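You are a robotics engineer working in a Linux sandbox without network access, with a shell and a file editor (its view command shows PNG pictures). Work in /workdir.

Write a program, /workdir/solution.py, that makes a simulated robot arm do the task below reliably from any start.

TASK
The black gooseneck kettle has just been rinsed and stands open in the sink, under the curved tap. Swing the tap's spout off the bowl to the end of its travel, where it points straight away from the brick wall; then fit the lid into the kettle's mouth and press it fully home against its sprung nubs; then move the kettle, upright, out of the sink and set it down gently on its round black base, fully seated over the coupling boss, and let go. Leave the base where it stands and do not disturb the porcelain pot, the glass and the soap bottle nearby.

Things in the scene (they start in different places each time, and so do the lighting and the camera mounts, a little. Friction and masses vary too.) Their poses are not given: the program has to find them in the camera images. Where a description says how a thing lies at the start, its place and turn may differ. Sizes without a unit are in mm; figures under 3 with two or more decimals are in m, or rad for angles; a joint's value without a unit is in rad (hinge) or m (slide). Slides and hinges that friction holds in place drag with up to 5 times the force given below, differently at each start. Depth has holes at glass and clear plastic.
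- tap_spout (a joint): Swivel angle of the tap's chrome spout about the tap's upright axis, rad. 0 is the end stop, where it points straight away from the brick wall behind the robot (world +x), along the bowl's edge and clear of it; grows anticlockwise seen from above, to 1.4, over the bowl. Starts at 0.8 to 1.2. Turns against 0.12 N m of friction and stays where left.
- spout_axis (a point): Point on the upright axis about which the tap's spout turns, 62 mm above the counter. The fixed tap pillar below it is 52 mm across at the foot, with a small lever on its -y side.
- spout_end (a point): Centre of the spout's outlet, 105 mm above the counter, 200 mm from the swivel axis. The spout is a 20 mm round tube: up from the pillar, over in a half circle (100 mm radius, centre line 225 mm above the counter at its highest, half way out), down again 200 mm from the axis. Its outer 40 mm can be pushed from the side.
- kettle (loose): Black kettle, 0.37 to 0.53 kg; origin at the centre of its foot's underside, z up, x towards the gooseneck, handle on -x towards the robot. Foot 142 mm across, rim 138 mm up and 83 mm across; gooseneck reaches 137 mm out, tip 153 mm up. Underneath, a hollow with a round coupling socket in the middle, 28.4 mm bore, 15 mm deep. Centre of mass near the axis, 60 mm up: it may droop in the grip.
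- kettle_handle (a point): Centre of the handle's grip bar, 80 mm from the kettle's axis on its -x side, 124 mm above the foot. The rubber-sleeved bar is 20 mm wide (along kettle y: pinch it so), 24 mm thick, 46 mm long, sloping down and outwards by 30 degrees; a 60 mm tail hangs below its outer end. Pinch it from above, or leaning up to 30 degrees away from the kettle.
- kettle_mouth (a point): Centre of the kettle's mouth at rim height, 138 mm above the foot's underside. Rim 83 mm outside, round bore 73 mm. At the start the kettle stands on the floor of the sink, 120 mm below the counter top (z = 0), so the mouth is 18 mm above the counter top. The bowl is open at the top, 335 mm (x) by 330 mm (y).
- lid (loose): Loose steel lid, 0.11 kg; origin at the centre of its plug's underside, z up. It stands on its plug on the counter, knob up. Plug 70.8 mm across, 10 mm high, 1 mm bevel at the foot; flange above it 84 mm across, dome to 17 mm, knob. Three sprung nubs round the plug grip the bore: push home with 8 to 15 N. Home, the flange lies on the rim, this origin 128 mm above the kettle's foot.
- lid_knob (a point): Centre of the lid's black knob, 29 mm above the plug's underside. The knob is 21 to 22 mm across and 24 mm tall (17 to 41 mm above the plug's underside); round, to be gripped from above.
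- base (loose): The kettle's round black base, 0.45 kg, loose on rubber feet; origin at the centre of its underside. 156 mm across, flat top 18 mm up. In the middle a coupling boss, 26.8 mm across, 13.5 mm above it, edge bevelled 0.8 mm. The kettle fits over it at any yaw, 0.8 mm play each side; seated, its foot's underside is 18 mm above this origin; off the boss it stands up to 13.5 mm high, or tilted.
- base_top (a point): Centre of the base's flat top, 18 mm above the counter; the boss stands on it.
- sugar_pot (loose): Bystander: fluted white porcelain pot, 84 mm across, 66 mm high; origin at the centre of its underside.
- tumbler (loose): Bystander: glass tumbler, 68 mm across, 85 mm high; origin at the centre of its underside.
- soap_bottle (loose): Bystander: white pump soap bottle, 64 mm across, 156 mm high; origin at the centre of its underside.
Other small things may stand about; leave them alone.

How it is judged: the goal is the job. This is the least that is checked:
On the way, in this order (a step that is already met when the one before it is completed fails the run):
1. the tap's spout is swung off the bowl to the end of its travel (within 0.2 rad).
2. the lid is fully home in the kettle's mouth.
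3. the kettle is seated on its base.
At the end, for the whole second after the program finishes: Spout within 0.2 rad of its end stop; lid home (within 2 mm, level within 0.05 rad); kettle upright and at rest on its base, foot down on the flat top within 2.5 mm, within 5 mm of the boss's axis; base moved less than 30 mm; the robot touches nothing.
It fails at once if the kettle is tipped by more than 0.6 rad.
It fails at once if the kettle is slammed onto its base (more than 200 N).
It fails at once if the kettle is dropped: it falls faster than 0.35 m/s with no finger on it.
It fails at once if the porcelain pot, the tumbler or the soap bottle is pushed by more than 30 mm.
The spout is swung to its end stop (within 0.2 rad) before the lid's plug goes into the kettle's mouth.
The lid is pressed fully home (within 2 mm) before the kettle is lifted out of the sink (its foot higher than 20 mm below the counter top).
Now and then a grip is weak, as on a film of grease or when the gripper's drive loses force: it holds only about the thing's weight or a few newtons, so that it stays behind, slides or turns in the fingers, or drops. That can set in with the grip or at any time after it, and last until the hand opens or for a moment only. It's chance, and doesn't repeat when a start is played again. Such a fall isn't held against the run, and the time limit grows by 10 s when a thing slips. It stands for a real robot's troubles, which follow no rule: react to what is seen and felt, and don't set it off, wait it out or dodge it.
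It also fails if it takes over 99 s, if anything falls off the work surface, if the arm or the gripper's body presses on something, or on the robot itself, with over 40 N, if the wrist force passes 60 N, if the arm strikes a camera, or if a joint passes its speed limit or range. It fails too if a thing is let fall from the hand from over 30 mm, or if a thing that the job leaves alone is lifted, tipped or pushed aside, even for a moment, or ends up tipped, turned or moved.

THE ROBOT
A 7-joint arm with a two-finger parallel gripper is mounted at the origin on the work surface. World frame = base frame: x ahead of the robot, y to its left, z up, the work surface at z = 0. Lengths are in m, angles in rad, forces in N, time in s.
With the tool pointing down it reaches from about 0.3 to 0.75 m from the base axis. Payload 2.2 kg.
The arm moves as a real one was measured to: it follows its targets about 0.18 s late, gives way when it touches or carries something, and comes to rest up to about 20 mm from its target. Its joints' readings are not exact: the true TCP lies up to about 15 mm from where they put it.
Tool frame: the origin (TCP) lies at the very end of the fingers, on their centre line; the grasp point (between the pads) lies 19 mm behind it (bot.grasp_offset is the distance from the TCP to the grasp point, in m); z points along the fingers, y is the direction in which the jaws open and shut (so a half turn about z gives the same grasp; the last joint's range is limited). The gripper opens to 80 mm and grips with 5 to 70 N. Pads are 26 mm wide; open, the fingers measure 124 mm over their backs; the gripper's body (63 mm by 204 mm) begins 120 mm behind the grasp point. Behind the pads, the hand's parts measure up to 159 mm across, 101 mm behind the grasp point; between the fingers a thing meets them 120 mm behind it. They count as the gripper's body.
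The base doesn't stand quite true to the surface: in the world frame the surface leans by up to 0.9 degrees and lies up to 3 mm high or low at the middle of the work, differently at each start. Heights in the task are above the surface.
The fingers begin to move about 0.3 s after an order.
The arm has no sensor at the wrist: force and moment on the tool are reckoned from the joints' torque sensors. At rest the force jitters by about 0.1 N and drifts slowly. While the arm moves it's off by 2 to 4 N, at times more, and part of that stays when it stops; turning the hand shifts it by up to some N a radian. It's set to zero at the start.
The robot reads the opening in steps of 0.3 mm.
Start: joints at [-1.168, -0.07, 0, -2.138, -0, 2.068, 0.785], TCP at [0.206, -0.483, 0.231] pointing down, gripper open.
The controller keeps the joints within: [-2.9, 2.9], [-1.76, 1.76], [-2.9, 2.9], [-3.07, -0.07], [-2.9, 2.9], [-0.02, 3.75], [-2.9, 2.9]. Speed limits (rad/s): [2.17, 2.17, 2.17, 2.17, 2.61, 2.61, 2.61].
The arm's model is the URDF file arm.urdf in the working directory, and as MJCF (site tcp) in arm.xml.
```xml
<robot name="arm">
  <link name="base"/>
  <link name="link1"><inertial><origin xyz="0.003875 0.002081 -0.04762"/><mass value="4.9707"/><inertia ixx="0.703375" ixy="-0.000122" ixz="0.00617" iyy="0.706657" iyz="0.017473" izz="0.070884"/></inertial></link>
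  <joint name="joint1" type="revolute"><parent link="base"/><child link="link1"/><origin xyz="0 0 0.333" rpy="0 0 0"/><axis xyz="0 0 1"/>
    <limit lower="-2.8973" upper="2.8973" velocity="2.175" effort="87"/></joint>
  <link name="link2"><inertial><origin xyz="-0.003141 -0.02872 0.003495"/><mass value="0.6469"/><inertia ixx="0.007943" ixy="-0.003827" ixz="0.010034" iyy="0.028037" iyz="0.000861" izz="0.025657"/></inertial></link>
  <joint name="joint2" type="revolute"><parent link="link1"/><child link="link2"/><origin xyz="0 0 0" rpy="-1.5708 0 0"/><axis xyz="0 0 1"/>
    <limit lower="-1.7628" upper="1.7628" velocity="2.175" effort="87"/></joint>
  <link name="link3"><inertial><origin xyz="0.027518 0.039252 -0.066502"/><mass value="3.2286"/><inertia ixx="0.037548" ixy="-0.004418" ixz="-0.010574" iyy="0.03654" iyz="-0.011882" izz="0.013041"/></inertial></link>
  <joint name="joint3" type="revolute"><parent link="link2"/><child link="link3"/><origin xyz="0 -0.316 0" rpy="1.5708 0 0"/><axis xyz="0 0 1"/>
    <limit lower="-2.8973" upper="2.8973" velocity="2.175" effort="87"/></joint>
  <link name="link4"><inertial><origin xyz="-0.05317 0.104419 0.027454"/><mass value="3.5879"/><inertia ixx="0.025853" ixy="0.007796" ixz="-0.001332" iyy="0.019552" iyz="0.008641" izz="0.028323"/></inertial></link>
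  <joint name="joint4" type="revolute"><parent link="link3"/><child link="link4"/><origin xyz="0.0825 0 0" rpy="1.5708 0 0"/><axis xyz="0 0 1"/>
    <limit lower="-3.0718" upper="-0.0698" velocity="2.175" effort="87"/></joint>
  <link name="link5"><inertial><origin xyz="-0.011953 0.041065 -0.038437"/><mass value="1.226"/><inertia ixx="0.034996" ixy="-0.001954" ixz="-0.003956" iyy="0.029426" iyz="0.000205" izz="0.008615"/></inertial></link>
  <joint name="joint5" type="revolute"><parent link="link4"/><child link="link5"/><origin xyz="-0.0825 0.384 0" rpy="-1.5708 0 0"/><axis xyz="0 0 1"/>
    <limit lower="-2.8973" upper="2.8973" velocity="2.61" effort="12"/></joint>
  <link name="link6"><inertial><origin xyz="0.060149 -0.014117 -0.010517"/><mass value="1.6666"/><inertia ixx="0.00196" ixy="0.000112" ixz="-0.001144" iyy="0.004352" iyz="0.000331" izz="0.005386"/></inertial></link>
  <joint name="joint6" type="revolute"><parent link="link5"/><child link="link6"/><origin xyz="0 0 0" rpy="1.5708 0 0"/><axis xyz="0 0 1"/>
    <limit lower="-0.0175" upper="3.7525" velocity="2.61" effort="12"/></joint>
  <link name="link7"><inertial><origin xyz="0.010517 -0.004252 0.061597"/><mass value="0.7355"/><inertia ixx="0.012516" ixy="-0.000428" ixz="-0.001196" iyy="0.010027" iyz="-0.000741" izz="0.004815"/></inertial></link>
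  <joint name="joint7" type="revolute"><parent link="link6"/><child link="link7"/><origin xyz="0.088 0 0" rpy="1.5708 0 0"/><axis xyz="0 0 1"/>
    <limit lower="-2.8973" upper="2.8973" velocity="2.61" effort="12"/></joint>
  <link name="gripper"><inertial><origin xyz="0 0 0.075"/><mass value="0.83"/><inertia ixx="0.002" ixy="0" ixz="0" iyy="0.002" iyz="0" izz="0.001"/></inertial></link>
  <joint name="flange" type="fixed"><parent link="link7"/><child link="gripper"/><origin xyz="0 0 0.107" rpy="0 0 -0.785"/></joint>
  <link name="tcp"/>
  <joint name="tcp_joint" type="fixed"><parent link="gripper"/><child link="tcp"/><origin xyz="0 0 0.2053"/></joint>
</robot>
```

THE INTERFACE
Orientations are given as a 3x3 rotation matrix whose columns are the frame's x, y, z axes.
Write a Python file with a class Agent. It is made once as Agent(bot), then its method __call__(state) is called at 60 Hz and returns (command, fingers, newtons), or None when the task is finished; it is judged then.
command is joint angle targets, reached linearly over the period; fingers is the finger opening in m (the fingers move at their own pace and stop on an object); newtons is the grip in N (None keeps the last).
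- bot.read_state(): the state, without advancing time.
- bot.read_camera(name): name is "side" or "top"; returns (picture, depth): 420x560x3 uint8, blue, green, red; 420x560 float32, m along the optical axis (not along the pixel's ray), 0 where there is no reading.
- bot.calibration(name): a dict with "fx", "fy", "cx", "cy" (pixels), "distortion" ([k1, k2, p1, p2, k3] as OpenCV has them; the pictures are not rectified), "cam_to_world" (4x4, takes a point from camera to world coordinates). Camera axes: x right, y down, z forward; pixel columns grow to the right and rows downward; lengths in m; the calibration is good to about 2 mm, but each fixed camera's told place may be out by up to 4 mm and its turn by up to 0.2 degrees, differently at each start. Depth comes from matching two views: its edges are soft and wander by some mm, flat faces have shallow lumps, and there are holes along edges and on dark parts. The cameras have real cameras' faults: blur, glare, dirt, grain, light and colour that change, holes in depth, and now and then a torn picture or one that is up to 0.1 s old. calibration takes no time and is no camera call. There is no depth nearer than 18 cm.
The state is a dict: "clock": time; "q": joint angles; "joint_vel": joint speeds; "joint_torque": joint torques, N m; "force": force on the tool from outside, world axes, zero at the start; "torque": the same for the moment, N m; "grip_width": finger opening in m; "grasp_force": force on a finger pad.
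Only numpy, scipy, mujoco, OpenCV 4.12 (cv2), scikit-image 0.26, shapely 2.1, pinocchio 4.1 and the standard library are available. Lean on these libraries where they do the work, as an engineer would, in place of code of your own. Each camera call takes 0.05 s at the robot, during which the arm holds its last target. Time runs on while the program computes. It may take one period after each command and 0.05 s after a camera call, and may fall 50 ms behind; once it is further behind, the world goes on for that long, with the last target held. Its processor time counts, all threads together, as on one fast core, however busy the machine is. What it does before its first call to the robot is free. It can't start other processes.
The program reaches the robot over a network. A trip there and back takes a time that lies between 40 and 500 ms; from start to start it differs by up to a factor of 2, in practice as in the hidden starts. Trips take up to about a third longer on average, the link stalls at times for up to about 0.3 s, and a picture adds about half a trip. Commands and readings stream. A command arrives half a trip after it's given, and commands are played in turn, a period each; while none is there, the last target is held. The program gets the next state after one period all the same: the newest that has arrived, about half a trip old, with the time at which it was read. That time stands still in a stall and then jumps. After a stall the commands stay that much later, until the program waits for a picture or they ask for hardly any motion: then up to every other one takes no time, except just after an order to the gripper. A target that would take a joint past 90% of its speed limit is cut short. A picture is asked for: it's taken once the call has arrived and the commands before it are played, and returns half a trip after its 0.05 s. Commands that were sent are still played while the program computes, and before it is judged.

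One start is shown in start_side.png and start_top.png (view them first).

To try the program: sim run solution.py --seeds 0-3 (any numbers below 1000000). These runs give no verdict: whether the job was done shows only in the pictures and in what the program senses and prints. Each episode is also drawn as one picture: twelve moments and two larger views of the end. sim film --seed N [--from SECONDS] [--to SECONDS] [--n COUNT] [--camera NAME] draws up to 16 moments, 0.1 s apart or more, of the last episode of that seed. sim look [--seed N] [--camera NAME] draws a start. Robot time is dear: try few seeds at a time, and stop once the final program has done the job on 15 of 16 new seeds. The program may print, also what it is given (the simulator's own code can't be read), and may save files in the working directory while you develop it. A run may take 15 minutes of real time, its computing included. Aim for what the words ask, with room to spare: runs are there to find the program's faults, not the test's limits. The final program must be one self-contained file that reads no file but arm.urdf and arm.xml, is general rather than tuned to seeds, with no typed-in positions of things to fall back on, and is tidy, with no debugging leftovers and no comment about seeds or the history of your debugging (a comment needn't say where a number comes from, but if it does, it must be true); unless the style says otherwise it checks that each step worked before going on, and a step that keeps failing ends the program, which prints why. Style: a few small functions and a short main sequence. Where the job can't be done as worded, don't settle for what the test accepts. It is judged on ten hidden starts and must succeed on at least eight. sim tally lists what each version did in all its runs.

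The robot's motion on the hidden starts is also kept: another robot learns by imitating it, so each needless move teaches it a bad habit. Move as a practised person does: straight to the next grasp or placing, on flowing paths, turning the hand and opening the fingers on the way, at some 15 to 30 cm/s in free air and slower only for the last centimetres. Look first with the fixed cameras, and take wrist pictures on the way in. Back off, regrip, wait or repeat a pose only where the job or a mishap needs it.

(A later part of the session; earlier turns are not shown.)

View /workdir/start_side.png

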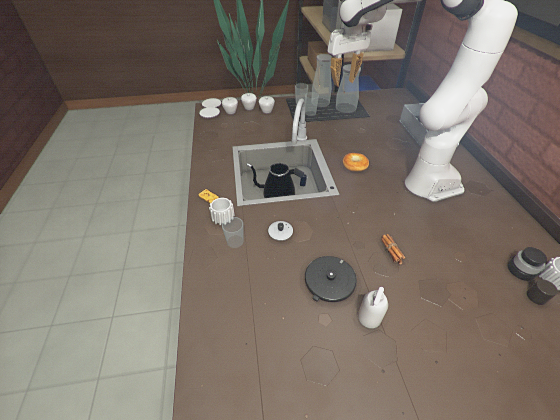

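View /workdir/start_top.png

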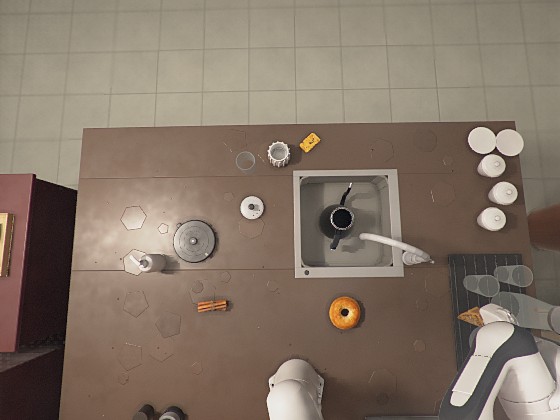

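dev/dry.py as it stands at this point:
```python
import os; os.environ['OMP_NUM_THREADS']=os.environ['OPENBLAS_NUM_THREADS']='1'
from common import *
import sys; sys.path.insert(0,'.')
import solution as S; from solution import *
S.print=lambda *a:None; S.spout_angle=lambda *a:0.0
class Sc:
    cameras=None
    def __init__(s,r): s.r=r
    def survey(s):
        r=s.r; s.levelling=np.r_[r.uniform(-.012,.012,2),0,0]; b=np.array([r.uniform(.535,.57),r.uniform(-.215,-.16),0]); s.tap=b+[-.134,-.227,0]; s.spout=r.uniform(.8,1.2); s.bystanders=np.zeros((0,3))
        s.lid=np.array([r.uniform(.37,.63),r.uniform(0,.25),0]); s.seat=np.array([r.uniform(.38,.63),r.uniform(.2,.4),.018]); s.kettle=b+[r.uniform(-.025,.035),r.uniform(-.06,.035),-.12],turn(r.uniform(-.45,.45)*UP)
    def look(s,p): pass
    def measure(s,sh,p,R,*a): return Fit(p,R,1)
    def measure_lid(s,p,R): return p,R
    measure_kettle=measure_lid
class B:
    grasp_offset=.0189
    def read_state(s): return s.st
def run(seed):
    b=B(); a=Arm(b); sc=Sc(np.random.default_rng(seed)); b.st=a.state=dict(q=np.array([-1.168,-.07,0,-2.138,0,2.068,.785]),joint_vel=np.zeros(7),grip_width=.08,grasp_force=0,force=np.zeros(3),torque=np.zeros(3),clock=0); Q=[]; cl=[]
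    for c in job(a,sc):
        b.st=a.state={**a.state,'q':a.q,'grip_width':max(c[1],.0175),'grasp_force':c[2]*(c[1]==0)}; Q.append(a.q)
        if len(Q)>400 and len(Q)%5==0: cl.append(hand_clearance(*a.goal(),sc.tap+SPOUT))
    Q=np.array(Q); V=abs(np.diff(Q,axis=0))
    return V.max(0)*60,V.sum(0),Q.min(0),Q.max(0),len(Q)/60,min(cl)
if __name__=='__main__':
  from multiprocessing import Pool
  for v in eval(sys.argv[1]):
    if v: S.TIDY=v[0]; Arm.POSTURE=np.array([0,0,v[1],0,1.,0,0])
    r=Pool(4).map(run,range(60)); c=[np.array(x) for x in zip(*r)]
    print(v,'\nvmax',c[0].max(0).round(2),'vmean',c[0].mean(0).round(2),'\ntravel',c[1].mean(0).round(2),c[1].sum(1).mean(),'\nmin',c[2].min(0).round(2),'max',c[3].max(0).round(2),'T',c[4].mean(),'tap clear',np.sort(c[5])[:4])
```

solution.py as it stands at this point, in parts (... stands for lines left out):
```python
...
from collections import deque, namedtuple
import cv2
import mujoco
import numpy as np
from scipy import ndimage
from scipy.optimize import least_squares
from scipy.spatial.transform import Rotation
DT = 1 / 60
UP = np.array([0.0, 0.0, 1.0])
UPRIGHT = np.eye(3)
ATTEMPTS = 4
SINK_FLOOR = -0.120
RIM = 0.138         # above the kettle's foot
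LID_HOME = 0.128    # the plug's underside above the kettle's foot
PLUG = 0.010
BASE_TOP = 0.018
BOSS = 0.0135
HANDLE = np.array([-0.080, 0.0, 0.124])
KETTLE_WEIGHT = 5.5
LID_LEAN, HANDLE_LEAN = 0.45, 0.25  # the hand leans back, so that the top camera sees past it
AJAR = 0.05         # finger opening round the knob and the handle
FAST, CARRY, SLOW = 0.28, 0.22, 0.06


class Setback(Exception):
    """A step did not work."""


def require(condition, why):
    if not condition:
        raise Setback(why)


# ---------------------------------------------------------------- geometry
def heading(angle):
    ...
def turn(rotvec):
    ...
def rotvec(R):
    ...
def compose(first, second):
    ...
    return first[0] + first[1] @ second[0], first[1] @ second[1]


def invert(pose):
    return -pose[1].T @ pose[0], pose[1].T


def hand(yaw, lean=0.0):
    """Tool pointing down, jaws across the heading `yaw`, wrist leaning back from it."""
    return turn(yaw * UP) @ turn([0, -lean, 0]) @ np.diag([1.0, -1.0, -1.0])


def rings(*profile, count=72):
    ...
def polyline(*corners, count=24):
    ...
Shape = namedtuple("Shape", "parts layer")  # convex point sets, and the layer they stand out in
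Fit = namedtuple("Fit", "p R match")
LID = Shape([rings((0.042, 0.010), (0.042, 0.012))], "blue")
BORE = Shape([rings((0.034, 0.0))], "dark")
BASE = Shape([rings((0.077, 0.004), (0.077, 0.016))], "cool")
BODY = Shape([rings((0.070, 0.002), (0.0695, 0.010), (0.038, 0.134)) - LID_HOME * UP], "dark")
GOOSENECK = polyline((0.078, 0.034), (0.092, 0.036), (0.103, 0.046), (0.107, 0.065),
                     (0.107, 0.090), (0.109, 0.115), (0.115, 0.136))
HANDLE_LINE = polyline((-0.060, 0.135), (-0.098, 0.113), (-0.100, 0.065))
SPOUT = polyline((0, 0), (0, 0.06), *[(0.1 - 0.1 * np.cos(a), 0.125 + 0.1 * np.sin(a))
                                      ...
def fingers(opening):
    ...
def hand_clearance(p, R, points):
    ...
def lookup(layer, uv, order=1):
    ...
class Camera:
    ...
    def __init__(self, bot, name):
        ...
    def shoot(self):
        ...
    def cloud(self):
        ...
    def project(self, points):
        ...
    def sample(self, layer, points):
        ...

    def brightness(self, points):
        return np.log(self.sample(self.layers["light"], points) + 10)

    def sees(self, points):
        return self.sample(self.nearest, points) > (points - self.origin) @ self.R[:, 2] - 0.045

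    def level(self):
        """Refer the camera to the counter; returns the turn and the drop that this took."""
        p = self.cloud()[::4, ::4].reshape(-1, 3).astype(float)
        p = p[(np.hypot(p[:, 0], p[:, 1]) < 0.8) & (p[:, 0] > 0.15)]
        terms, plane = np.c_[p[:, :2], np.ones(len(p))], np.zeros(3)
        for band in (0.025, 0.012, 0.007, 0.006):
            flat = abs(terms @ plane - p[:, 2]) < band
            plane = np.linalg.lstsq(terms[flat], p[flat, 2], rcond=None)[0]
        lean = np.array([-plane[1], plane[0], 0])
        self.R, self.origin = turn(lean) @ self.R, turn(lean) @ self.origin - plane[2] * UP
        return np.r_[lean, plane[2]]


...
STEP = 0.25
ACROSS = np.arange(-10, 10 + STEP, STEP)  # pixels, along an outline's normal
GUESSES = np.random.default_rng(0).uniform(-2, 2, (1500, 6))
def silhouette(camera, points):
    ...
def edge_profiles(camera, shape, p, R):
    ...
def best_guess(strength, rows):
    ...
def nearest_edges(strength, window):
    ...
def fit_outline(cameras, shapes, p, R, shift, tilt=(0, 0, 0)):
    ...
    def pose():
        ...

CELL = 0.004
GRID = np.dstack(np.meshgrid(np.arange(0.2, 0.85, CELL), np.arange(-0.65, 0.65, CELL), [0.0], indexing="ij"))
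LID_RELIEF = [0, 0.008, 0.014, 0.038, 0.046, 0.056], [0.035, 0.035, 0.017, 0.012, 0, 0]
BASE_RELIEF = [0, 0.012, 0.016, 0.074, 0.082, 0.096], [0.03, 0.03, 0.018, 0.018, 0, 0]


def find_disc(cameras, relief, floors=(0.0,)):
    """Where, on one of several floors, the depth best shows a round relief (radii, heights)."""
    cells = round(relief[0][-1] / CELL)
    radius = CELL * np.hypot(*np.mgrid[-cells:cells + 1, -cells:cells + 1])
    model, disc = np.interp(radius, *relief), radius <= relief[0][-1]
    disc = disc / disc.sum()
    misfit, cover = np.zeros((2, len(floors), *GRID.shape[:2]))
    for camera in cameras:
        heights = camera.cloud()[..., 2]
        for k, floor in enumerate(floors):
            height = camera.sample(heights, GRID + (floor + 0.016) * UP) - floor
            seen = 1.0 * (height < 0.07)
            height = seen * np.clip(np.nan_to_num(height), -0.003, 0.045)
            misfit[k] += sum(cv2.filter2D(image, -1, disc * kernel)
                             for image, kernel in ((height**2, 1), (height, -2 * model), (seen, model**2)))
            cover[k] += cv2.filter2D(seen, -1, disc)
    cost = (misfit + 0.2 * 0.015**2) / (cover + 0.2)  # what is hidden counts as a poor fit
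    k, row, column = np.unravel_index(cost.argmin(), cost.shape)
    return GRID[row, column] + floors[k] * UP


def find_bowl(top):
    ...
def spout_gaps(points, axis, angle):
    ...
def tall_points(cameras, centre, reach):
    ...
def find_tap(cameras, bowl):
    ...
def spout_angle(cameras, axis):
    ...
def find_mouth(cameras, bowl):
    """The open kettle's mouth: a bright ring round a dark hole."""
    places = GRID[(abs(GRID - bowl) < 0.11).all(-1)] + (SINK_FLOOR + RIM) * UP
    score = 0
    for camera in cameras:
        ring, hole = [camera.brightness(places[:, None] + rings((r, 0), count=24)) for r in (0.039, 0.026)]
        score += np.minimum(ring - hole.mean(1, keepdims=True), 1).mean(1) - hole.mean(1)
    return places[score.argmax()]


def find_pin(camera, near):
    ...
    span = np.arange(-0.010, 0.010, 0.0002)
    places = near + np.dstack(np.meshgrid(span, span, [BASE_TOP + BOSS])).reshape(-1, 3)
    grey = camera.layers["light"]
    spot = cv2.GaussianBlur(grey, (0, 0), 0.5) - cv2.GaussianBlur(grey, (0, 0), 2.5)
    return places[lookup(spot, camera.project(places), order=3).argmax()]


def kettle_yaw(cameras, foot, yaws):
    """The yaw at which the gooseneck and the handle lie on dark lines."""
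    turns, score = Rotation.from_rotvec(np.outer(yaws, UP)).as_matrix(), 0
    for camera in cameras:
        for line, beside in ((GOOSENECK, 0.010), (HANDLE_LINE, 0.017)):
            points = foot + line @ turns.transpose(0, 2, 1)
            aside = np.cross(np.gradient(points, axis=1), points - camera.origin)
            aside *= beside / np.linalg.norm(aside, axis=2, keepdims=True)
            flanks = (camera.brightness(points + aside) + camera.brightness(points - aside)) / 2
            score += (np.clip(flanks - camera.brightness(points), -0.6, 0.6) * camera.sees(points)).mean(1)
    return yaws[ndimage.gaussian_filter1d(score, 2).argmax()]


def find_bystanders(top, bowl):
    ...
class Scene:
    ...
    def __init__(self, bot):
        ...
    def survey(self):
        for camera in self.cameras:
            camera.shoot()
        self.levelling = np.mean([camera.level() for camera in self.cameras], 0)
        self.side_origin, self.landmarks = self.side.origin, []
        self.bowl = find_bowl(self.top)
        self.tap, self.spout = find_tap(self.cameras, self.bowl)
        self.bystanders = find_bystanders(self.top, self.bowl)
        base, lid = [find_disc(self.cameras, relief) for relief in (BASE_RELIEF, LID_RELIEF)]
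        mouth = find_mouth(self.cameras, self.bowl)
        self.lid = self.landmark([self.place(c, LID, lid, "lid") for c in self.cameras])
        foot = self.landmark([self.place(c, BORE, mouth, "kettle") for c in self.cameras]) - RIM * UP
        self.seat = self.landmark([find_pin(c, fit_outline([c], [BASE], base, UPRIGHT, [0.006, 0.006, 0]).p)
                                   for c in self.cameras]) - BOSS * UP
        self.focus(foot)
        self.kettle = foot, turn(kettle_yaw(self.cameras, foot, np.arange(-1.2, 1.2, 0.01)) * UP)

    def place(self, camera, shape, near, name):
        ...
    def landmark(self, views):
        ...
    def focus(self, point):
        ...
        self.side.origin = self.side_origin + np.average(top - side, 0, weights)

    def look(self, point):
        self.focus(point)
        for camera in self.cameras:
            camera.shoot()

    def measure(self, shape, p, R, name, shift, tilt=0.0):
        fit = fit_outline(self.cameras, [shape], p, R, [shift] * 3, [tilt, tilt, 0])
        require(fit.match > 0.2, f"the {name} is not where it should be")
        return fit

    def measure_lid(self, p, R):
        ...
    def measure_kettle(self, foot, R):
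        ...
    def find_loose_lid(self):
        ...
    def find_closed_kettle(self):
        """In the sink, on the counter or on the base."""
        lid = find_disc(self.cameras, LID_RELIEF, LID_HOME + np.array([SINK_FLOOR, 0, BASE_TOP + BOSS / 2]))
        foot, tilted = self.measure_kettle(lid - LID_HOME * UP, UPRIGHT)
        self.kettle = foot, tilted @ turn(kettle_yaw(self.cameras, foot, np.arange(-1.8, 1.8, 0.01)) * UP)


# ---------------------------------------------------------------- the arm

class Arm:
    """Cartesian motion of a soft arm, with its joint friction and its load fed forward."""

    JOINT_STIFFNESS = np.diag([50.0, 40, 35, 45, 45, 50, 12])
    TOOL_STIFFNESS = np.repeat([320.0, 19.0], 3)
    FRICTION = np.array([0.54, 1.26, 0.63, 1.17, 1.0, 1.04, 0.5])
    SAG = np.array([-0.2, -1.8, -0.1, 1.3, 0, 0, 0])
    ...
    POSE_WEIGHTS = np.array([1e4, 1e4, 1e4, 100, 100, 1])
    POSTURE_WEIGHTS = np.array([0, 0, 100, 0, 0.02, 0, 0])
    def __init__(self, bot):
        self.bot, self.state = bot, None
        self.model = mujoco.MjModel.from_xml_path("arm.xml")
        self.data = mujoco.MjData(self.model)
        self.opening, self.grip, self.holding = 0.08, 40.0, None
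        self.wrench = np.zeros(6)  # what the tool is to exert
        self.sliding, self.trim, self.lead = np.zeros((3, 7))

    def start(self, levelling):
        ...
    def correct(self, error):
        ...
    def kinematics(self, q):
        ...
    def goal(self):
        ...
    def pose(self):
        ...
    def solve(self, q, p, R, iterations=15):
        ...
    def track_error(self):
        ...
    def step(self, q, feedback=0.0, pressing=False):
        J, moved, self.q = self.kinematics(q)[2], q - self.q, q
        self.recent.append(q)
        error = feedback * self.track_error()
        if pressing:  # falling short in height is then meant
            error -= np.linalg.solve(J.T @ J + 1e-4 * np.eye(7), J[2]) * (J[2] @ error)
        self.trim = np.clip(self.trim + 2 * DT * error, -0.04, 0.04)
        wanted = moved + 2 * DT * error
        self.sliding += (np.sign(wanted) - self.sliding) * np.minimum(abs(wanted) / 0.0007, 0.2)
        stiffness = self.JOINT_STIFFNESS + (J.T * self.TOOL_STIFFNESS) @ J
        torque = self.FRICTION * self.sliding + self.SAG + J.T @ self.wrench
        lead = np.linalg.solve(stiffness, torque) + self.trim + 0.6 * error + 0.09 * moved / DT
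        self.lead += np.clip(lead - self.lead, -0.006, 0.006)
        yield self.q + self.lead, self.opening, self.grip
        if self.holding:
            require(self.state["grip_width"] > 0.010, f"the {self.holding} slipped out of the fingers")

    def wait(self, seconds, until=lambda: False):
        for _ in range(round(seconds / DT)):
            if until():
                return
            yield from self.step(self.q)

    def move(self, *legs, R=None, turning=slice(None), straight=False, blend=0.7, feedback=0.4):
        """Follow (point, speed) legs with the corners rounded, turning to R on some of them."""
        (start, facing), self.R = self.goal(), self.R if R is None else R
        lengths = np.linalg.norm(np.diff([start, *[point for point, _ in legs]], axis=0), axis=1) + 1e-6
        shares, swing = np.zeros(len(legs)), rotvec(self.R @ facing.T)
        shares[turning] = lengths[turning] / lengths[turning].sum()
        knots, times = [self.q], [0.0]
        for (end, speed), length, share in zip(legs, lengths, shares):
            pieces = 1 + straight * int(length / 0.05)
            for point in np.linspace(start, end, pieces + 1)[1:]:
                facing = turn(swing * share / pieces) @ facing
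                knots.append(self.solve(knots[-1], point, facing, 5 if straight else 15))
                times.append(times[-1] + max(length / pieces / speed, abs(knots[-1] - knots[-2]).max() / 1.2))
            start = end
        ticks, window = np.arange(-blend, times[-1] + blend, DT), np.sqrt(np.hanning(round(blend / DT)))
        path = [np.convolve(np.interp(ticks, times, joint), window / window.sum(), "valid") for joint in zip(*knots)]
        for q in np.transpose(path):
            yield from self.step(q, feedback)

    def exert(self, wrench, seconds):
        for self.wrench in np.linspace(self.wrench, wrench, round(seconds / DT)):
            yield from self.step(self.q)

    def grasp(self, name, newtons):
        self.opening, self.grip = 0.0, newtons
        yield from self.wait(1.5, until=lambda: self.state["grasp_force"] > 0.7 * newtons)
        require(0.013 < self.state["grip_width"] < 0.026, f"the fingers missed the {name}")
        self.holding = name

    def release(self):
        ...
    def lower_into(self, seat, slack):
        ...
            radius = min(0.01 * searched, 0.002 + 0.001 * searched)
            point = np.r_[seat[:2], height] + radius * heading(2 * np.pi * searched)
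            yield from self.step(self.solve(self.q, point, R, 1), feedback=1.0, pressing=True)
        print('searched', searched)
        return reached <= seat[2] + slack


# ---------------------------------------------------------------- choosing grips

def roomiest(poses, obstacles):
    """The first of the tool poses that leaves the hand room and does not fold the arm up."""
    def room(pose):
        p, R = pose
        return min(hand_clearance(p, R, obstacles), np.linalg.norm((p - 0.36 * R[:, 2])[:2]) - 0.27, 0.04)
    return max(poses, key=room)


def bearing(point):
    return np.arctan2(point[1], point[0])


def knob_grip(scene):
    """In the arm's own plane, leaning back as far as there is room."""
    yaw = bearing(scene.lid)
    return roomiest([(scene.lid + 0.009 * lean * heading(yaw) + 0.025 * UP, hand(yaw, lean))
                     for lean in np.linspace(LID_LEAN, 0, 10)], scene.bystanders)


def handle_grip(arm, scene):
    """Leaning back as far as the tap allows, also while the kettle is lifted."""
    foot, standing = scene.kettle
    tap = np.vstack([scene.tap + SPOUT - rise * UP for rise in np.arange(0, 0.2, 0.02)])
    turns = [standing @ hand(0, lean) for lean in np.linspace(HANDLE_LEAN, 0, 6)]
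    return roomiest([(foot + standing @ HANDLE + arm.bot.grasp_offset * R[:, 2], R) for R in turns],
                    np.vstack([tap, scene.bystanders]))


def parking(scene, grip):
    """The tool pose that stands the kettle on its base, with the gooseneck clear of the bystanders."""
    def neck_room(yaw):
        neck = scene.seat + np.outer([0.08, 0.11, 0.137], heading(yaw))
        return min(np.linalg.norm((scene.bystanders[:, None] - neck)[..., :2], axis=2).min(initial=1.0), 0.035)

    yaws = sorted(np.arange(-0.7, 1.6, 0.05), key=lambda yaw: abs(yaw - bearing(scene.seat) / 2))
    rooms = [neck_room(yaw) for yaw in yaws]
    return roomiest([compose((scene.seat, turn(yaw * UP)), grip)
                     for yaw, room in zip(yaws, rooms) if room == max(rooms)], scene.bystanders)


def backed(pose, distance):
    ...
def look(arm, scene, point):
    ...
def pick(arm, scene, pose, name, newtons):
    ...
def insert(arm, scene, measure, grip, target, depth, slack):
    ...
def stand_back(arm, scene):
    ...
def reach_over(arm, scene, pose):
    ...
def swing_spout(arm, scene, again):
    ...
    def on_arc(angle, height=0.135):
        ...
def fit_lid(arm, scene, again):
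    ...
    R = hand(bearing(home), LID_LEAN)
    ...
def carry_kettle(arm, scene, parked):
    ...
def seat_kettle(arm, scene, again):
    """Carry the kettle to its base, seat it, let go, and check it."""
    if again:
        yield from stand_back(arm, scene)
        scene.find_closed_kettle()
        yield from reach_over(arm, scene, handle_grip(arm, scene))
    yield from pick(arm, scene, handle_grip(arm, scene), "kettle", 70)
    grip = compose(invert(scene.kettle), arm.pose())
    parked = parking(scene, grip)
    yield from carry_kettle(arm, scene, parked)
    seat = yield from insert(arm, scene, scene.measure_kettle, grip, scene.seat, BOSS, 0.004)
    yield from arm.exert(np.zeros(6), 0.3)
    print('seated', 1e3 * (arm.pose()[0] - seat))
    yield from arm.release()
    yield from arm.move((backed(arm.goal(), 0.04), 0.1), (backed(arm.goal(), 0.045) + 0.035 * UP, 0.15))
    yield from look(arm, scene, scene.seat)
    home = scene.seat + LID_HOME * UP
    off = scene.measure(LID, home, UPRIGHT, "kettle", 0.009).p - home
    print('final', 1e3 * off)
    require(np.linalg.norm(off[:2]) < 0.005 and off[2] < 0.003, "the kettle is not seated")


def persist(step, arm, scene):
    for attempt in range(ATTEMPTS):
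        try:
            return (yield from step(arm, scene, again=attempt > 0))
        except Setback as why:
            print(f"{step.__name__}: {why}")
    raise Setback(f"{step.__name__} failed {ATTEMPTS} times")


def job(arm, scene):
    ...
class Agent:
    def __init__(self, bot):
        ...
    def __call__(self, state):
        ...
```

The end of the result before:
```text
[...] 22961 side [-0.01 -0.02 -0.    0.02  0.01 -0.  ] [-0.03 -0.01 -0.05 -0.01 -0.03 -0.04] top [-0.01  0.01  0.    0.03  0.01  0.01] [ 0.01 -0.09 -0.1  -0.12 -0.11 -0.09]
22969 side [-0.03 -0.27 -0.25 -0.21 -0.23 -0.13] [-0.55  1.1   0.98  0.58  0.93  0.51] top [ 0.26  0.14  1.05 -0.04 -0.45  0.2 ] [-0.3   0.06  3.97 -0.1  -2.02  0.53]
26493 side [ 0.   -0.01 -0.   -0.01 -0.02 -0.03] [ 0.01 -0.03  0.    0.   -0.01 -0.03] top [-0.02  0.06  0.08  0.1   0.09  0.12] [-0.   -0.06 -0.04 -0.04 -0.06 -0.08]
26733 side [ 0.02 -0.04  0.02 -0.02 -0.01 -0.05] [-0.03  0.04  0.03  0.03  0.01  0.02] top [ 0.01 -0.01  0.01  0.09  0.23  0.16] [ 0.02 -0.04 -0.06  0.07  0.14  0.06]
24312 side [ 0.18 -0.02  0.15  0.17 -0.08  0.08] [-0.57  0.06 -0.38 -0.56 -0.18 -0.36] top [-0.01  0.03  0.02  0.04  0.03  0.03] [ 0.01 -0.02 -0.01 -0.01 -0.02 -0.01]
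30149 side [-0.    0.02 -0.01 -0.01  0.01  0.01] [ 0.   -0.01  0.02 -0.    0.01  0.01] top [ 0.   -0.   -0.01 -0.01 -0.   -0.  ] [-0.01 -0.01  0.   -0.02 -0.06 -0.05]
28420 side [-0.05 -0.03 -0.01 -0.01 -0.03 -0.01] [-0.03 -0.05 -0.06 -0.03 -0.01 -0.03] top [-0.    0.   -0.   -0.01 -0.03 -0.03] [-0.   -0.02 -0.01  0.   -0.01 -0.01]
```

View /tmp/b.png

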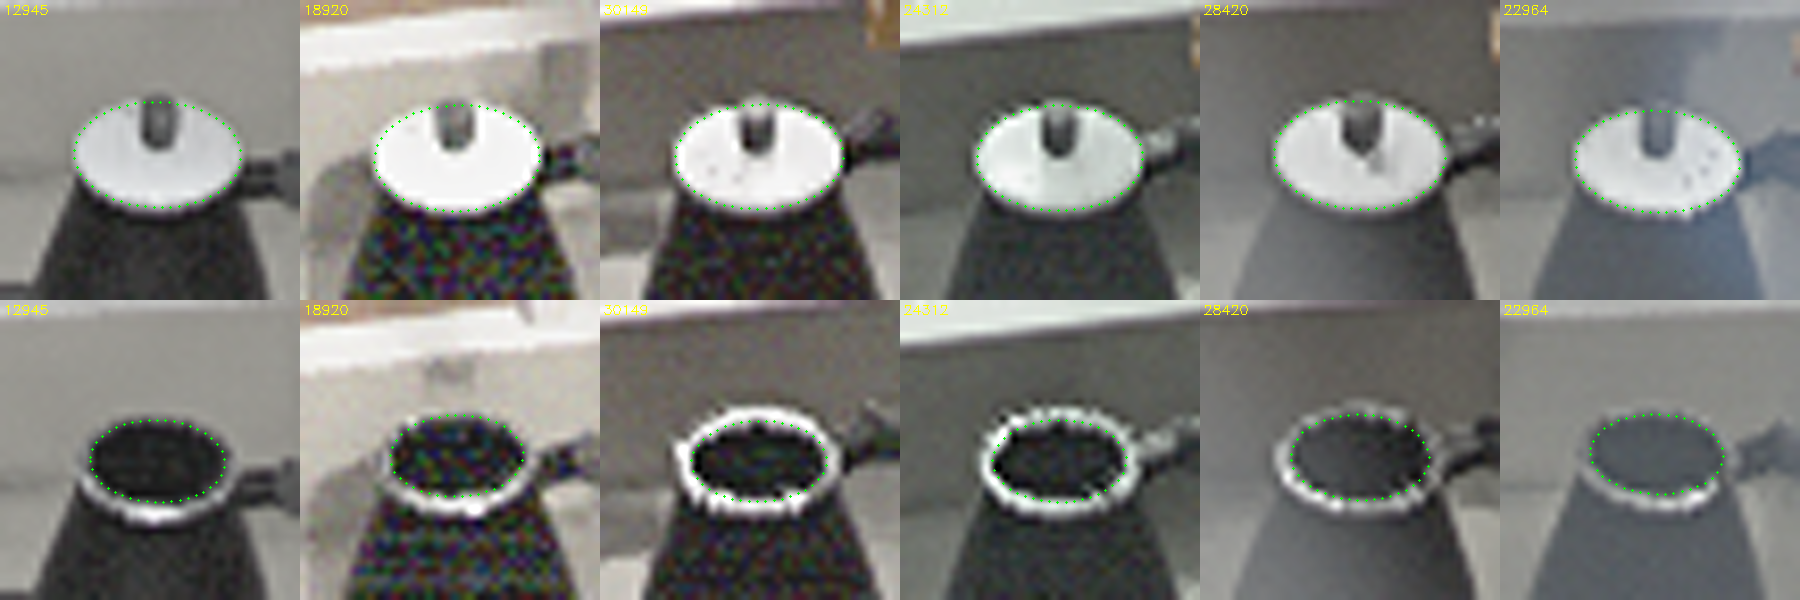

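```bash
cd /workdir; python - <<'E'
s=open('solution.py').read()
def between(s,a,b,new):
    i=s.index(a); j=s.index(b,i); return s[:i]+new+s[j:]
s=s.replace("KETTLE_WEIGHT = 5.5\n","KNOB = 0.029        # above the plug's underside\n")
s=s.replace('''FAST, CARRY, SLOW = 0.28, 0.22, 0.06
''','''FAST, CARRY, SLOW = 0.28, 0.22, 0.06

# grip, weight and press are in N; a piece goes `depth` into its seat, and is in once within `slack` of it.
Piece = namedtuple("Piece", "name grip weight press radius depth slack")
LID_PIECE = Piece("lid", 40, 1.1, 25, 0.035, PLUG, 0.008)
KETTLE_PIECE = Piece("kettle", 70, 5.5, 0, 0.070, BOSS, 0.004)
''')
s=s.replace('''def require(''','''class Slip(Exception):
    """The grip gave way, and the arm has stopped."""


def require(''',1)
s=s.replace('''def hand(yaw''','''def righted(R):
    """The nearest upright orientation."""
    return Rotation.align_vectors([UP], [R[:, 2]])[0].as_matrix() @ R


def level(vector):
    return vector * [1, 1, 0]


def hand(yaw''',1)
s=s.replace("def level(self):","def refer_to_counter(self):").replace("camera.level()","camera.refer_to_counter()").replace('"""Refer the camera to the counter; returns the turn and the drop that this took."""','"""Level the camera\'s pose by the counter\'s plane; returns the turn and the drop this took."""')
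s=s.replace("def find_disc(cameras, relief, floors=(0.0,)):","def find_disc(cameras, relief, name, floors=(0.0,)):")
s=s.replace("    k, row, column = np.unravel","    print('disc', name, np.sqrt(cost.min()) * 1e3)\n    require(cost.min() < 0.009**2, f\"the {name} is not to be seen\")\n    k, row, column = np.unravel")
s=between(s,"        base, lid = [find_disc","        foot = self.landmark",'''        base, lid = find_disc(self.cameras, BASE_RELIEF, "base"), find_disc(self.cameras, LID_RELIEF, "lid")
        mouth = find_mouth(self.cameras, self.bowl)
        self.lid = self.landmark([self.place(c, LID, lid, "lid") for c in self.cameras]), UPRIGHT
''')
s=between(s,"    def measure(self","# ---------------------------------------------------------------- the arm",'''    def measure(self, shape, name, *guesses):
        """Fit from one (p, R, shift, tilt) guess after another, until one fits well."""
        fits = []
        for p, R, shift, tilt in guesses:
            fits.append(fit_outline(self.cameras, [shape], p, R, [shift] * 3, [tilt, tilt, 0]))
            if fits[-1].match > 0.55:
                break
        best = max(fits, key=lambda fit: fit.match)
        require(best.match > 0.2, f"the {name} is not where it should be")
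        return best.p, best.R

    def measure_lid(self, p, R):
        return self.measure(LID, "lid", (p, R, 0.006, 0.02), (p, R, 0.008, 0.15))

    def measure_kettle(self, foot, R):
        """The pose of the kettle with its lid on; it may have drooped about its handle."""
        droops = [R @ turn([0, droop, 0]) for droop in (0, 0.2, 0.4, 0.6, 0.8)]
        lid = self.measure(LID, "kettle", *[(foot + R @ HANDLE + D @ (LID_HOME * UP - HANDLE), D, 0.009, 0.06)
                                            for D in droops])
        fit = fit_outline(self.cameras, [LID, BODY], *lid, [0.001] * 3, [0.04, 0.04, 0])
        return fit.p - LID_HOME * fit.R[:, 2], fit.R

    def find_loose_lid(self):
        """On the counter, on the kettle or in the sink; and the kettle again, if its mouth shows."""
        near = find_disc(self.cameras, LID_RELIEF, "lid", (0.0, SINK_FLOOR + LID_HOME + PLUG / 2, SINK_FLOOR))
        self.lid = self.measure_lid(near, UPRIGHT)
        mouth = fit_outline([self.top], [BORE], self.kettle[0] + RIM * UP, UPRIGHT, [0.006, 0.006, 0])
        if mouth.match > 0.55:
            self.kettle = mouth.p - RIM * UP, self.kettle[1]

    def find_closed_kettle(self):
        """In the sink, on the counter or on the base."""
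        floors = LID_HOME + np.array([SINK_FLOOR, 0, BASE_TOP + BOSS / 2])
        lid = find_disc(self.cameras, LID_RELIEF, "kettle", floors)
        foot, tilted = self.measure_kettle(lid - LID_HOME * UP, UPRIGHT)
        self.kettle = foot, kettle_facing(self.cameras, foot, tilted)

    def kettle_is_seated(self):
        """Off the boss, the lid would be 13 mm or more from here."""
        home = self.seat + LID_HOME * UP
        fit = fit_outline(self.cameras, [LID], home, UPRIGHT, [0.006] * 3)
        print('final', 1e3 * (fit.p - home), fit.match)
        return fit.match > 0.3 and np.linalg.norm(fit.p - home) < 0.005


''')
s=between(s,"def kettle_yaw","    for camera in cameras:",'''def kettle_facing(cameras, foot, tilted):
    """The orientation, about the kettle's axis, that puts the gooseneck and the handle on dark lines."""
    turns, score = tilted @ Rotation.from_rotvec(np.outer(np.arange(-1.5, 1.5, 0.01), UP)).as_matrix(), 0
''')
s=s.replace("    return yaws[ndimage.gaussian_filter1d(score, 2).argmax()]","    return turns[ndimage.gaussian_filter1d(score, 2).argmax()]")
s=s.replace("turn(kettle_yaw(self.cameras, foot, np.arange(-1.2, 1.2, 0.01)) * UP)","kettle_facing(self.cameras, foot, UPRIGHT)")
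s=s.replace("self.opening, self.grip, self.holding = 0.08, 40.0, None\n","self.opening, self.grip = 0.08, 40.0\n        self.holding, self.squeeze, self.slipped = None, 0.0, False\n")
s=s.replace('''        if self.holding:
            require(self.state["grip_width"] > 0.010, f"the {self.holding} slipped out of the fingers")
''','''        if self.holding:
            self.feel_grip()

    def feel_grip(self):
        """A sudden fall of the pads' force, or fingers closing on nothing, tells of a slip."""
        if self.state["grip_width"] < 0.008:
            self.holding = None
        self.slipped |= not self.holding or self.state["grasp_force"] < self.squeeze - 2
        self.squeeze = self.state["grasp_force"]
''')
s=between(s,"        for q in np.transpose(path):","    def exert",'''        yield from self.follow(np.transpose(path), feedback)

    def follow(self, path, feedback):
        """Play a joint path, braking along it if the grip slips."""
        at, rate = 0.0, 1.0
        while at < len(path) - 1 and rate > 0:
            whole = int(at)
            yield from self.step(path[whole] + (at - whole) * (path[whole + 1] - path[whole]), feedback)
            rate -= self.slipped * DT / 0.2
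            at += rate
        if self.slipped:
            self.R = self.kinematics(self.q)[1]
            raise Slip

''')
s=between(s,"    def grasp(","# ---------------------------------------------------------------- choosing grips",'''    def grasp(self, piece):
        self.opening, self.grip = 0.0, piece.grip
        yield from self.wait(1.5, until=self.grips_firmly)
        require(self.grips_firmly() and 0.010 < self.state["grip_width"] < 0.026, f"no grip on the {piece.name}")
        self.holding, self.squeeze = piece, 0.0

    def grips_firmly(self):
        return self.state["grasp_force"] > 0.85 * self.grip

    def release(self):
        self.opening, self.holding, self.slipped = AJAR, None, False
        yield from self.exert(np.zeros(6), 0.3)
        yield from self.wait(1.5, until=lambda: self.state["grip_width"] > 0.03)

    def lower_into(self, seat, slack):
        """Lower the tool to within `slack` of a seat. If stopped short, feel round for the way in,
        easing off between touches so that friction cannot hold the piece back."""
        (p, R), give, searched = self.goal(), 0.006, 0.0
        height = p[2]
        while (reached := self.pose()[0][2]) > seat[2] + slack and searched < 5 and not self.slipped:
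            if height > reached - give:
                height -= 0.018 * DT
            else:
                searched += DT
            aside = min(0.006 * searched, 0.002 + 0.0003 * searched) * heading(2 * np.pi * searched / 3.2)
            eased = 1.3 * give * np.sin(np.pi * searched / 0.65) ** 2
            point = np.r_[seat[:2], height + eased] + aside
            yield from self.step(self.solve(self.q, point, R, 1), feedback=1.0, pressing=True)
        print('searched', searched)


''')
s=between(s,"def knob_grip","def handle_grip",'''def knob_grip(scene):
    """In the arm's own plane, leaning back as far as there is room."""
    knob = scene.lid[0] + KNOB * scene.lid[1][:, 2]
    return roomiest([(knob + 0.009 * lean * heading(bearing(knob)) - 0.004 * UP, hand(bearing(knob), lean))
                     for lean in np.linspace(LID_LEAN, 0, 10)], scene.bystanders)


''')
s=s.replace('"""The tool pose that stands','"""The tool orientation that stands').replace("if room == max(rooms)], scene.bystanders)","if room == max(rooms)], scene.bystanders)[1]")
s=between(s,"def pick(","def persist(",'''def pick(arm, scene, piece, pose):
    """Find the fingers in the latest pictures, then go in and grasp."""
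    p, R = arm.pose()
    arm.correct(scene.measure(fingers(arm.state["grip_width"]), "hand", (p, R, 0.008, 0))[0] - p)
    legs, above = [(backed(pose, 0.025), 0.1), (pose[0], SLOW)], backed(pose, 0.05)
    if np.linalg.norm(level(above - p)) > 0.03:
        height = max(p[2], above[2], 0.08)
        legs = [(np.r_[p[:2], height], 0.15), (np.r_[above[:2], height], CARRY), (above, 0.15), *legs]
    yield from arm.move(*legs, R=pose[1], turning=slice(max(len(legs) - 2, 1)), blend=0.5, feedback=1.0)
    yield from arm.grasp(piece)


def held_pose(tool, grip):
    """Where the piece is; `grip` is the tool's pose in the piece's frame."""
    return compose(tool, invert(grip))


def carry(arm, scene, grip, target, R):
    """Up, over whatever is in the way, and down to just short of the target."""
    piece, start, origin = arm.holding, arm.goal()[0], held_pose(arm.goal(), grip)[0]
    way, seat = level(target - origin), target + R @ grip[1].T @ grip[0]
    gaps = np.linalg.norm(level(scene.bystanders[:, None] - origin - np.outer(np.linspace(0, 1, 20), way)), axis=2)
    passed = scene.bystanders[(gaps.min(1) < piece.radius + 0.035) & (gaps.argmin(1) % 19 > 0)]
    ahead = way / max(np.linalg.norm(way), 0.15)
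    hover = seat + (piece.depth + 0.02) * UP - 0.025 * ahead * (len(passed) == 0)
    cruise = max(start[2], hover[2] + 0.02 * np.linalg.norm(ahead),
                 seat[2] - target[2] + passed[:, 2].max(initial=-1) + 0.03)
    yield from arm.exert(piece.weight * np.r_[UP, np.cross(origin - start, UP)], 0.1)
    yield from arm.move((np.r_[start[:2], min(start[2] + 0.012, cruise)], SLOW), (np.r_[start[:2], cruise], 0.18),
                        (np.r_[(hover + 1.6 * (hover - seat))[:2], cruise], CARRY), (hover, 0.12),
                        R=R, turning=slice(2, 4), straight=piece is KETTLE_PIECE)


def regard(arm, scene, grip):
    """See how the piece lies in the hand; returns the grip as it is now."""
    piece, arm.slipped = arm.holding, False
    yield from look(arm, scene, arm.goal()[0])
    measure = scene.measure_kettle if piece is KETTLE_PIECE else scene.measure_lid
    was = held_pose(arm.pose(), grip)
    now = measure(*was)
    print('held err', 1e3 * (now[0] - was[0]), rotvec(now[1] @ was[1].T))
    return compose(invert(now), arm.pose())


def insert(arm, grip, target, slack):
    """Right the piece, lower it into its seat and press it home; returns whether it is home."""
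    piece = arm.holding
    seat, R = compose((target, righted(held_pose(arm.pose(), grip)[1])), grip)
    yield from arm.move((seat + (piece.depth + 0.011) * UP, SLOW), (seat + (piece.depth + 0.004) * UP, 0.03),
                        R=R, turning=slice(1), blend=0.5, feedback=1.0)
    unloaded = arm.state["force"][2]
    yield from arm.lower_into(seat, slack)
    if arm.slipped and arm.pose()[0][2] > seat[2] + slack:
        raise Slip
    yield from arm.exert(np.r_[-piece.press * UP, 0, 0, 0], 0.3 + 0.012 * piece.press)
    yield from arm.wait(0.6, until=lambda: arm.state["force"][2] > unloaded + 0.7 * piece.press)
    print('pressed', 1e3 * (arm.pose()[0] - seat), arm.state["force"][2] - unloaded)
    return arm.pose()[0][2] < seat[2] + 0.004


def put_down(arm, grip, places):
    """Stand the piece on the nearer place: its lowest edge first, then upright in a loosened grip."""
    piece, arm.holding, arm.slipped = arm.holding, None, False
    p = arm.goal()[0]
    origin, tilted = held_pose(arm.goal(), grip)
    place = min(places, key=lambda place: np.linalg.norm(place - origin))
    righting = righted(tilted) @ tilted.T
    edge = piece.radius * heading(bearing(tilted[:, 2]))
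    standing = place + righting @ (p - origin)
    touching = place + edge + p - (origin + righting.T @ edge)
    far = np.linalg.norm(level(standing - p)) > 0.1
    height = max(p[2], touching[2] + far * (max(-place[2], 0) + 0.03))
    yield from arm.move((np.r_[p[:2], height], 0.15), (np.r_[touching[:2], height], CARRY),
                        (np.r_[touching[:2], min(height, touching[2] + 0.02)], 0.15), (touching, SLOW),
                        straight=True, blend=0.4)
    if np.linalg.norm(standing - touching) > 0.005:
        arm.grip = 12
        yield from arm.move((standing, 0.08), blend=0.4)


def transfer(arm, scene, start, target, facing):
    """Take the held piece from its start pose into its seat and let go; facing(grip) turns the hand."""
    piece, grip = arm.holding, compose(invert(start), arm.pose())
    try:
        for attempt in range(ATTEMPTS):
            try:
                yield from carry(arm, scene, grip, target, facing(grip))
                grip = yield from regard(arm, scene, grip)
                require_sound(arm, grip)
                if (yield from insert(arm, grip, target, piece.slack * 0.88**attempt)):
                    return (yield from arm.release())
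            except Slip:
                print('slip')
                require(arm.holding, f"the {piece.name} slipped out of the fingers")
                require(np.linalg.norm(held_pose(arm.goal(), grip)[0] - start[0]) > 0.05, "the grip gave way")
                grip = yield from regard(arm, scene, grip)
                require_sound(arm, grip)
        raise Setback(f"the {piece.name} would not go in")
    except Setback:
        if arm.holding:
            yield from put_down(arm, grip, (start[0], target))
        raise


def require_sound(arm, grip):
    require(arm.holding, "the piece slipped out of the fingers")
    require(arm.grips_firmly(), "the grip is weak")
    require(held_pose(arm.pose(), grip)[1][2, 2] > np.cos(arm.holding.tilt), "the piece has turned in the fingers")


def stand_back(arm, scene, attempt):
    """After a setback: let go, and uncover the place for the cameras."""
    yield from arm.release()
    p = arm.goal()[0]
    yield from arm.move((backed(arm.goal(), 0.04) + 0.025 * (attempt - 1) * UP, 0.12), blend=0.5)
    yield from look(arm, scene, p)


# ---------------------------------------------------------------- the job

def swing_spout(arm, scene, attempt):
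    """Push the spout round to its stop, go on to the lid, and check the spout from there."""
    def on_arc(angle, height=0.135):
        return scene.tap + 0.19 * heading(angle) + height * UP

    arm.opening = 0.0
    approach = [(on_arc(scene.spout + 0.75, 0.18), FAST), (on_arc(scene.spout + 0.3), 0.2)]
    sweep = [(on_arc(angle), 0.15) for angle in np.linspace(scene.spout + 0.15, 0.25, 6)]
    yield from arm.move(*approach, *sweep, (on_arc(0.03), SLOW),
                        R=hand(0.4), turning=slice(2), straight=True, blend=0.6, feedback=0)
    arm.opening, grip = AJAR, knob_grip(scene)
    above = backed(grip, 0.045)
    yield from arm.move((on_arc(0.35, 0.14), 0.2), (turn(-0.1 * UP) @ above + 0.04 * UP, FAST), (above, 0.15),
                        R=grip[1], turning=slice(1, 3))
    yield from look(arm, scene, scene.lid[0])
    scene.spout = spout_angle(scene.cameras, scene.tap)
    print('spout', scene.spout)
    require(scene.spout < 0.1, "the spout is not at its end stop")


def fit_lid(arm, scene, attempt):
    """Carry the lid over and press it home, go on to the handle, and check the lid from there."""
    if attempt:
        yield from stand_back(arm, scene, attempt)
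        scene.find_loose_lid()
    home = scene.kettle[0] + LID_HOME * UP
    yield from pick(arm, scene, LID_PIECE, knob_grip(scene))
    yield from transfer(arm, scene, scene.lid, home, lambda grip: hand(bearing(home), LID_LEAN))
    handle = handle_grip(arm, scene)
    yield from arm.move((backed(arm.goal(), 0.035), 0.1), (backed(handle, 0.055), 0.12),
                        R=handle[1], turning=slice(1, 2))
    yield from look(arm, scene, home)
    lid, tilted = scene.measure_lid(home, UPRIGHT)
    print('lid home', 1e3 * (lid - home), tilted[:, 2])
    require(lid[2] < home[2] + 0.004 and tilted[2, 2] > np.cos(0.05), "the lid is not home")
    scene.kettle = np.r_[lid[:2], SINK_FLOOR], scene.kettle[1]


def seat_kettle(arm, scene, attempt):
    """Carry the kettle to its base, seat it, draw back, and check it."""
    if attempt:
        yield from stand_back(arm, scene, attempt)
        if scene.kettle_is_seated():
            return
        scene.find_closed_kettle()
    yield from pick(arm, scene, KETTLE_PIECE, handle_grip(arm, scene))
    yield from transfer(arm, scene, scene.kettle, scene.seat, lambda grip: parking(scene, grip))
    yield from arm.move((backed(arm.goal(), 0.04), 0.1), (backed(arm.goal(), 0.045) + 0.03 * UP, 0.15))
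    yield from look(arm, scene, scene.seat)
    require(scene.kettle_is_seated(), "the kettle is not seated")


''')
s=s.replace("again=attempt > 0","attempt")
s=s.replace('"name grip weight press radius depth slack"','"name grip weight press radius depth slack tilt"').replace("PLUG, 0.008)","PLUG, 0.008, 0.6)").replace("BOSS, 0.004)","BOSS, 0.004, 0.25)")
open('solution.py','w').write(s)
t=open('dev/dry.py').read()
t=t.replace("r.uniform(0,.25),0]); s.seat","r.uniform(0,.25),0]),UPRIGHT; s.seat").replace("def measure(s,sh,p,R,*a): return Fit(p,R,1)","def measure(s,sh,n,g): return g[:2]\n    def kettle_is_seated(s): return True")
open('dev/dry.py','w').write(t)
E
python dev/dry.py "[0]"
cat > dev/expsearch.py <<'E'

# ---- search experiment: re-seat the kettle with deliberate aiming errors
_insert=insert
def insert(arm, grip, target, slack):
    ok=yield from _insert(arm,grip,target,slack)
    if arm.holding is KETTLE_PIECE and ok:
        seat=arm.pose()[0]; R=arm.R; w=5.5*np.r_[UP,np.cross(held_pose(arm.pose(),grip)[0]-seat,UP)]
        for k in range(12):
            if _now[0]>88: break
            off=0.003*heading(k*2.4+0.5)
            yield from arm.exert(w,0.2)
            yield from arm.move((seat+(BOSS+0.012)*UP,SLOW),blend=0.4); yield from arm.wait(0.3)
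            yield from arm.move((seat+off+(BOSS+0.004)*UP,0.03),blend=0.5,feedback=1.0)
            yield from arm.lower_into(seat+off,0.004)
            print('   off',1e3*off,'->',1e3*(arm.pose()[0]-seat))
        arm.slipped=False
    return ok
E
cat solution.py dev/wrap.py dev/expsearch.py > dev/exp2.py; sim run dev/exp2.py --seeds 12,15
```

```text
seed 12: ran (96.12 s, 0.9 s of it while the program computed)
  peaks (forces smoothed over 0.04 s; joint_speed as a share of its limit): {'wrist_N': 28.7, 'joint_speed': 0.48}
  printed:
    [0.1] disc base 5.475
    [0.1] disc lid 6.514
    [9.1] spout 0.02
    [15.1] held err [-0.789  2.525  1.15 ] [-0.003 -0.001  0.   ]
    [17.4] searched 0.0
    [18.0] pressed [ 0.106 -1.443  1.813] 31.048
    [20.5] lid home [0.066 0.779 1.925] [-0.001  0.006  1.   ]
    [27.1] held err [-3.342  2.515 -1.763] [0.02  0.021 0.   ]
    [29.8] searched 0.0
    [30.1] pressed [0.259 0.808 0.332] 3.082
    [35.3] searched 2.083
    [35.3]    off [2.633 1.438 0.   ] -> [-0.948  1.377  3.781]
    [39.2] searched 0.7
    [39.2]    off [-2.913  0.718  0.   ] -> [-1.487  2.981  3.891]
    [47.0] searched 5.017
    [47.0]    off [ 1.663 -2.497  0.   ] -> [-0.752 -1.02  13.637]
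    [50.7] searched 0.65
    [50.7]    off [0.46  2.965 0.   ] -> [0.568 3.857 3.753]
    [56.8] searched 2.817
    [56.8]    off [-2.342 -1.875  0.   ] -> [-2.872 -3.223  3.911]
    [64.5] searched 5.017
    [64.5]    off [ 2.993 -0.199  0.   ] -> [ 0.934  1.767 13.549]
    [72.1] searched 5.017
    [72.1]    off [-2.073  2.169  0.   ] -> [-4.341  4.654 12.902]
    [77.1] searched 1.983
    [77.1]    off [ 0.064 -2.999  0.   ] -> [-3.386 -3.563  3.718]
    [84.9] searched 5.017
    [84.9]    off [1.979 2.255 0.   ] -> [-0.544  4.102 13.981]
    [90.4] searched 2.65
    [90.4]    off [-2.982 -0.326  0.   ] -> [-3.151 -2.369  3.89 ]
    [92.4] final [-3.64  -3.485  0.783] 0.755
    [92.4] seat_kettle: the kettle is not seated
    [94.2] final [-3.502 -3.421  0.259] 0.761
    [94.2] Done: spout at its stop, lid home, kettle seated.
    log 1799220928_8128
seed 15: ran (92.29 s, 0.7 s of it while the program computed)
  peaks (forces smoothed over 0.04 s; joint_speed as a share of its limit): {'wrist_N': 23.54, 'joint_speed': 0.47}
  printed:
    [0.1] disc base 5.618
    [0.1] disc lid 6.026
    [8.3] spout 0.0
    [13.2] held err [-0.499  0.838 -0.598] [ 0.001 -0.004 -0.   ]
    [18.8] searched 3.35
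    [19.5] pressed [-1.229  0.331 -0.091] 27.295
    [22.1] lid home [-0.339  1.151  1.484] [-0.003 -0.001  1.   ]
    [28.5] held err [-2.946  1.327 -2.444] [ 0.009  0.019 -0.   ]
    [34.5] searched 3.333
    [34.9] pressed [ 0.748 -0.107  0.484] 0.201
    [40.1] searched 2.0
    [40.1]    off [2.633 1.438 0.   ] -> [-1.455  0.977  3.967]
    [44.0] searched 0.717
    [44.0]    off [-2.913  0.718  0.   ] -> [-1.54   2.11   3.976]
    [51.9] searched 5.017
    [51.9]    off [ 1.663 -2.497  0.   ] -> [-1.126  0.284 12.15 ]
    [57.1] searched 2.133
    [57.1]    off [0.46  2.965 0.   ] -> [-2.159  1.614  3.829]
    [60.4] searched 0.133
    [60.4]    off [-2.342 -1.875  0.   ] -> [-1.768 -0.839  3.813]
    [66.2] searched 2.667
    [66.2]    off [ 2.993 -0.199  0.   ] -> [ 0.965 -0.891  3.885]
    [69.3] searched 0.0
    [69.3]    off [-2.073  2.169  0.   ] -> [-1.225  1.749  3.952]
    [72.3] searched 0.0
    [72.3]    off [ 0.064 -2.999  0.   ] -> [ 0.007 -1.71   3.994]
    [77.9] searched 2.633
    [77.9]    off [1.979 2.255 0.   ] -> [-0.166 -0.133  3.65 ]
    [81.9] searched 0.8
    [81.9]    off [-2.982 -0.326  0.   ] -> [-1.364  1.347  3.802]
    [88.3] searched 3.2
    [88.3]    off [ 2.419 -1.774  0.   ] -> [ 1.865 -2.227  3.976]
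    [90.4] final [ 2.405 -2.36  -0.557] 0.754
    [90.4] Done: spout at its stop, lid home, kettle seated.
    log 1799220880_8129
seed 12 drawn, picture: /workdir/pics/film_36_12.png
seed 15 drawn, picture: /workdir/pics/film_36_15.png
2 run
multiprocessing.pool.RemoteTraceback: 
"""
Traceback (most recent call last):
  File "/workdir/dev/dry.py", line 22, in run
    for c in job(a,sc):
             ~~~^^^^^^
  File "/workdir/solution.py", line 868, in job
    yield from persist(step, arm, scene)
  File "/workdir/solution.py", line 858, in persist
    return (yield from step(arm, scene, attempt))
            ^^^^^^^^^^^^^^^^^^^^^^^^^^^^^^^^^^^^
  File "/workdir/solution.py", line 827, in fit_lid
    scene.find_loose_lid()
    ^^^^^^^^^^^^^^^^^^^^
AttributeError: 'Sc' object has no attribute 'find_loose_lid'
"""

The above exception was the direct cause of the following exception:

Traceback (most recent call last):
  File "/workdir/dev/dry.py", line 31, in <module>
    r=Pool(4).map(run,range(60)); c=[np.array(x) for x in zip(*r)]
AttributeError: 'Sc' object has no attribute 'find_loose_lid'
```

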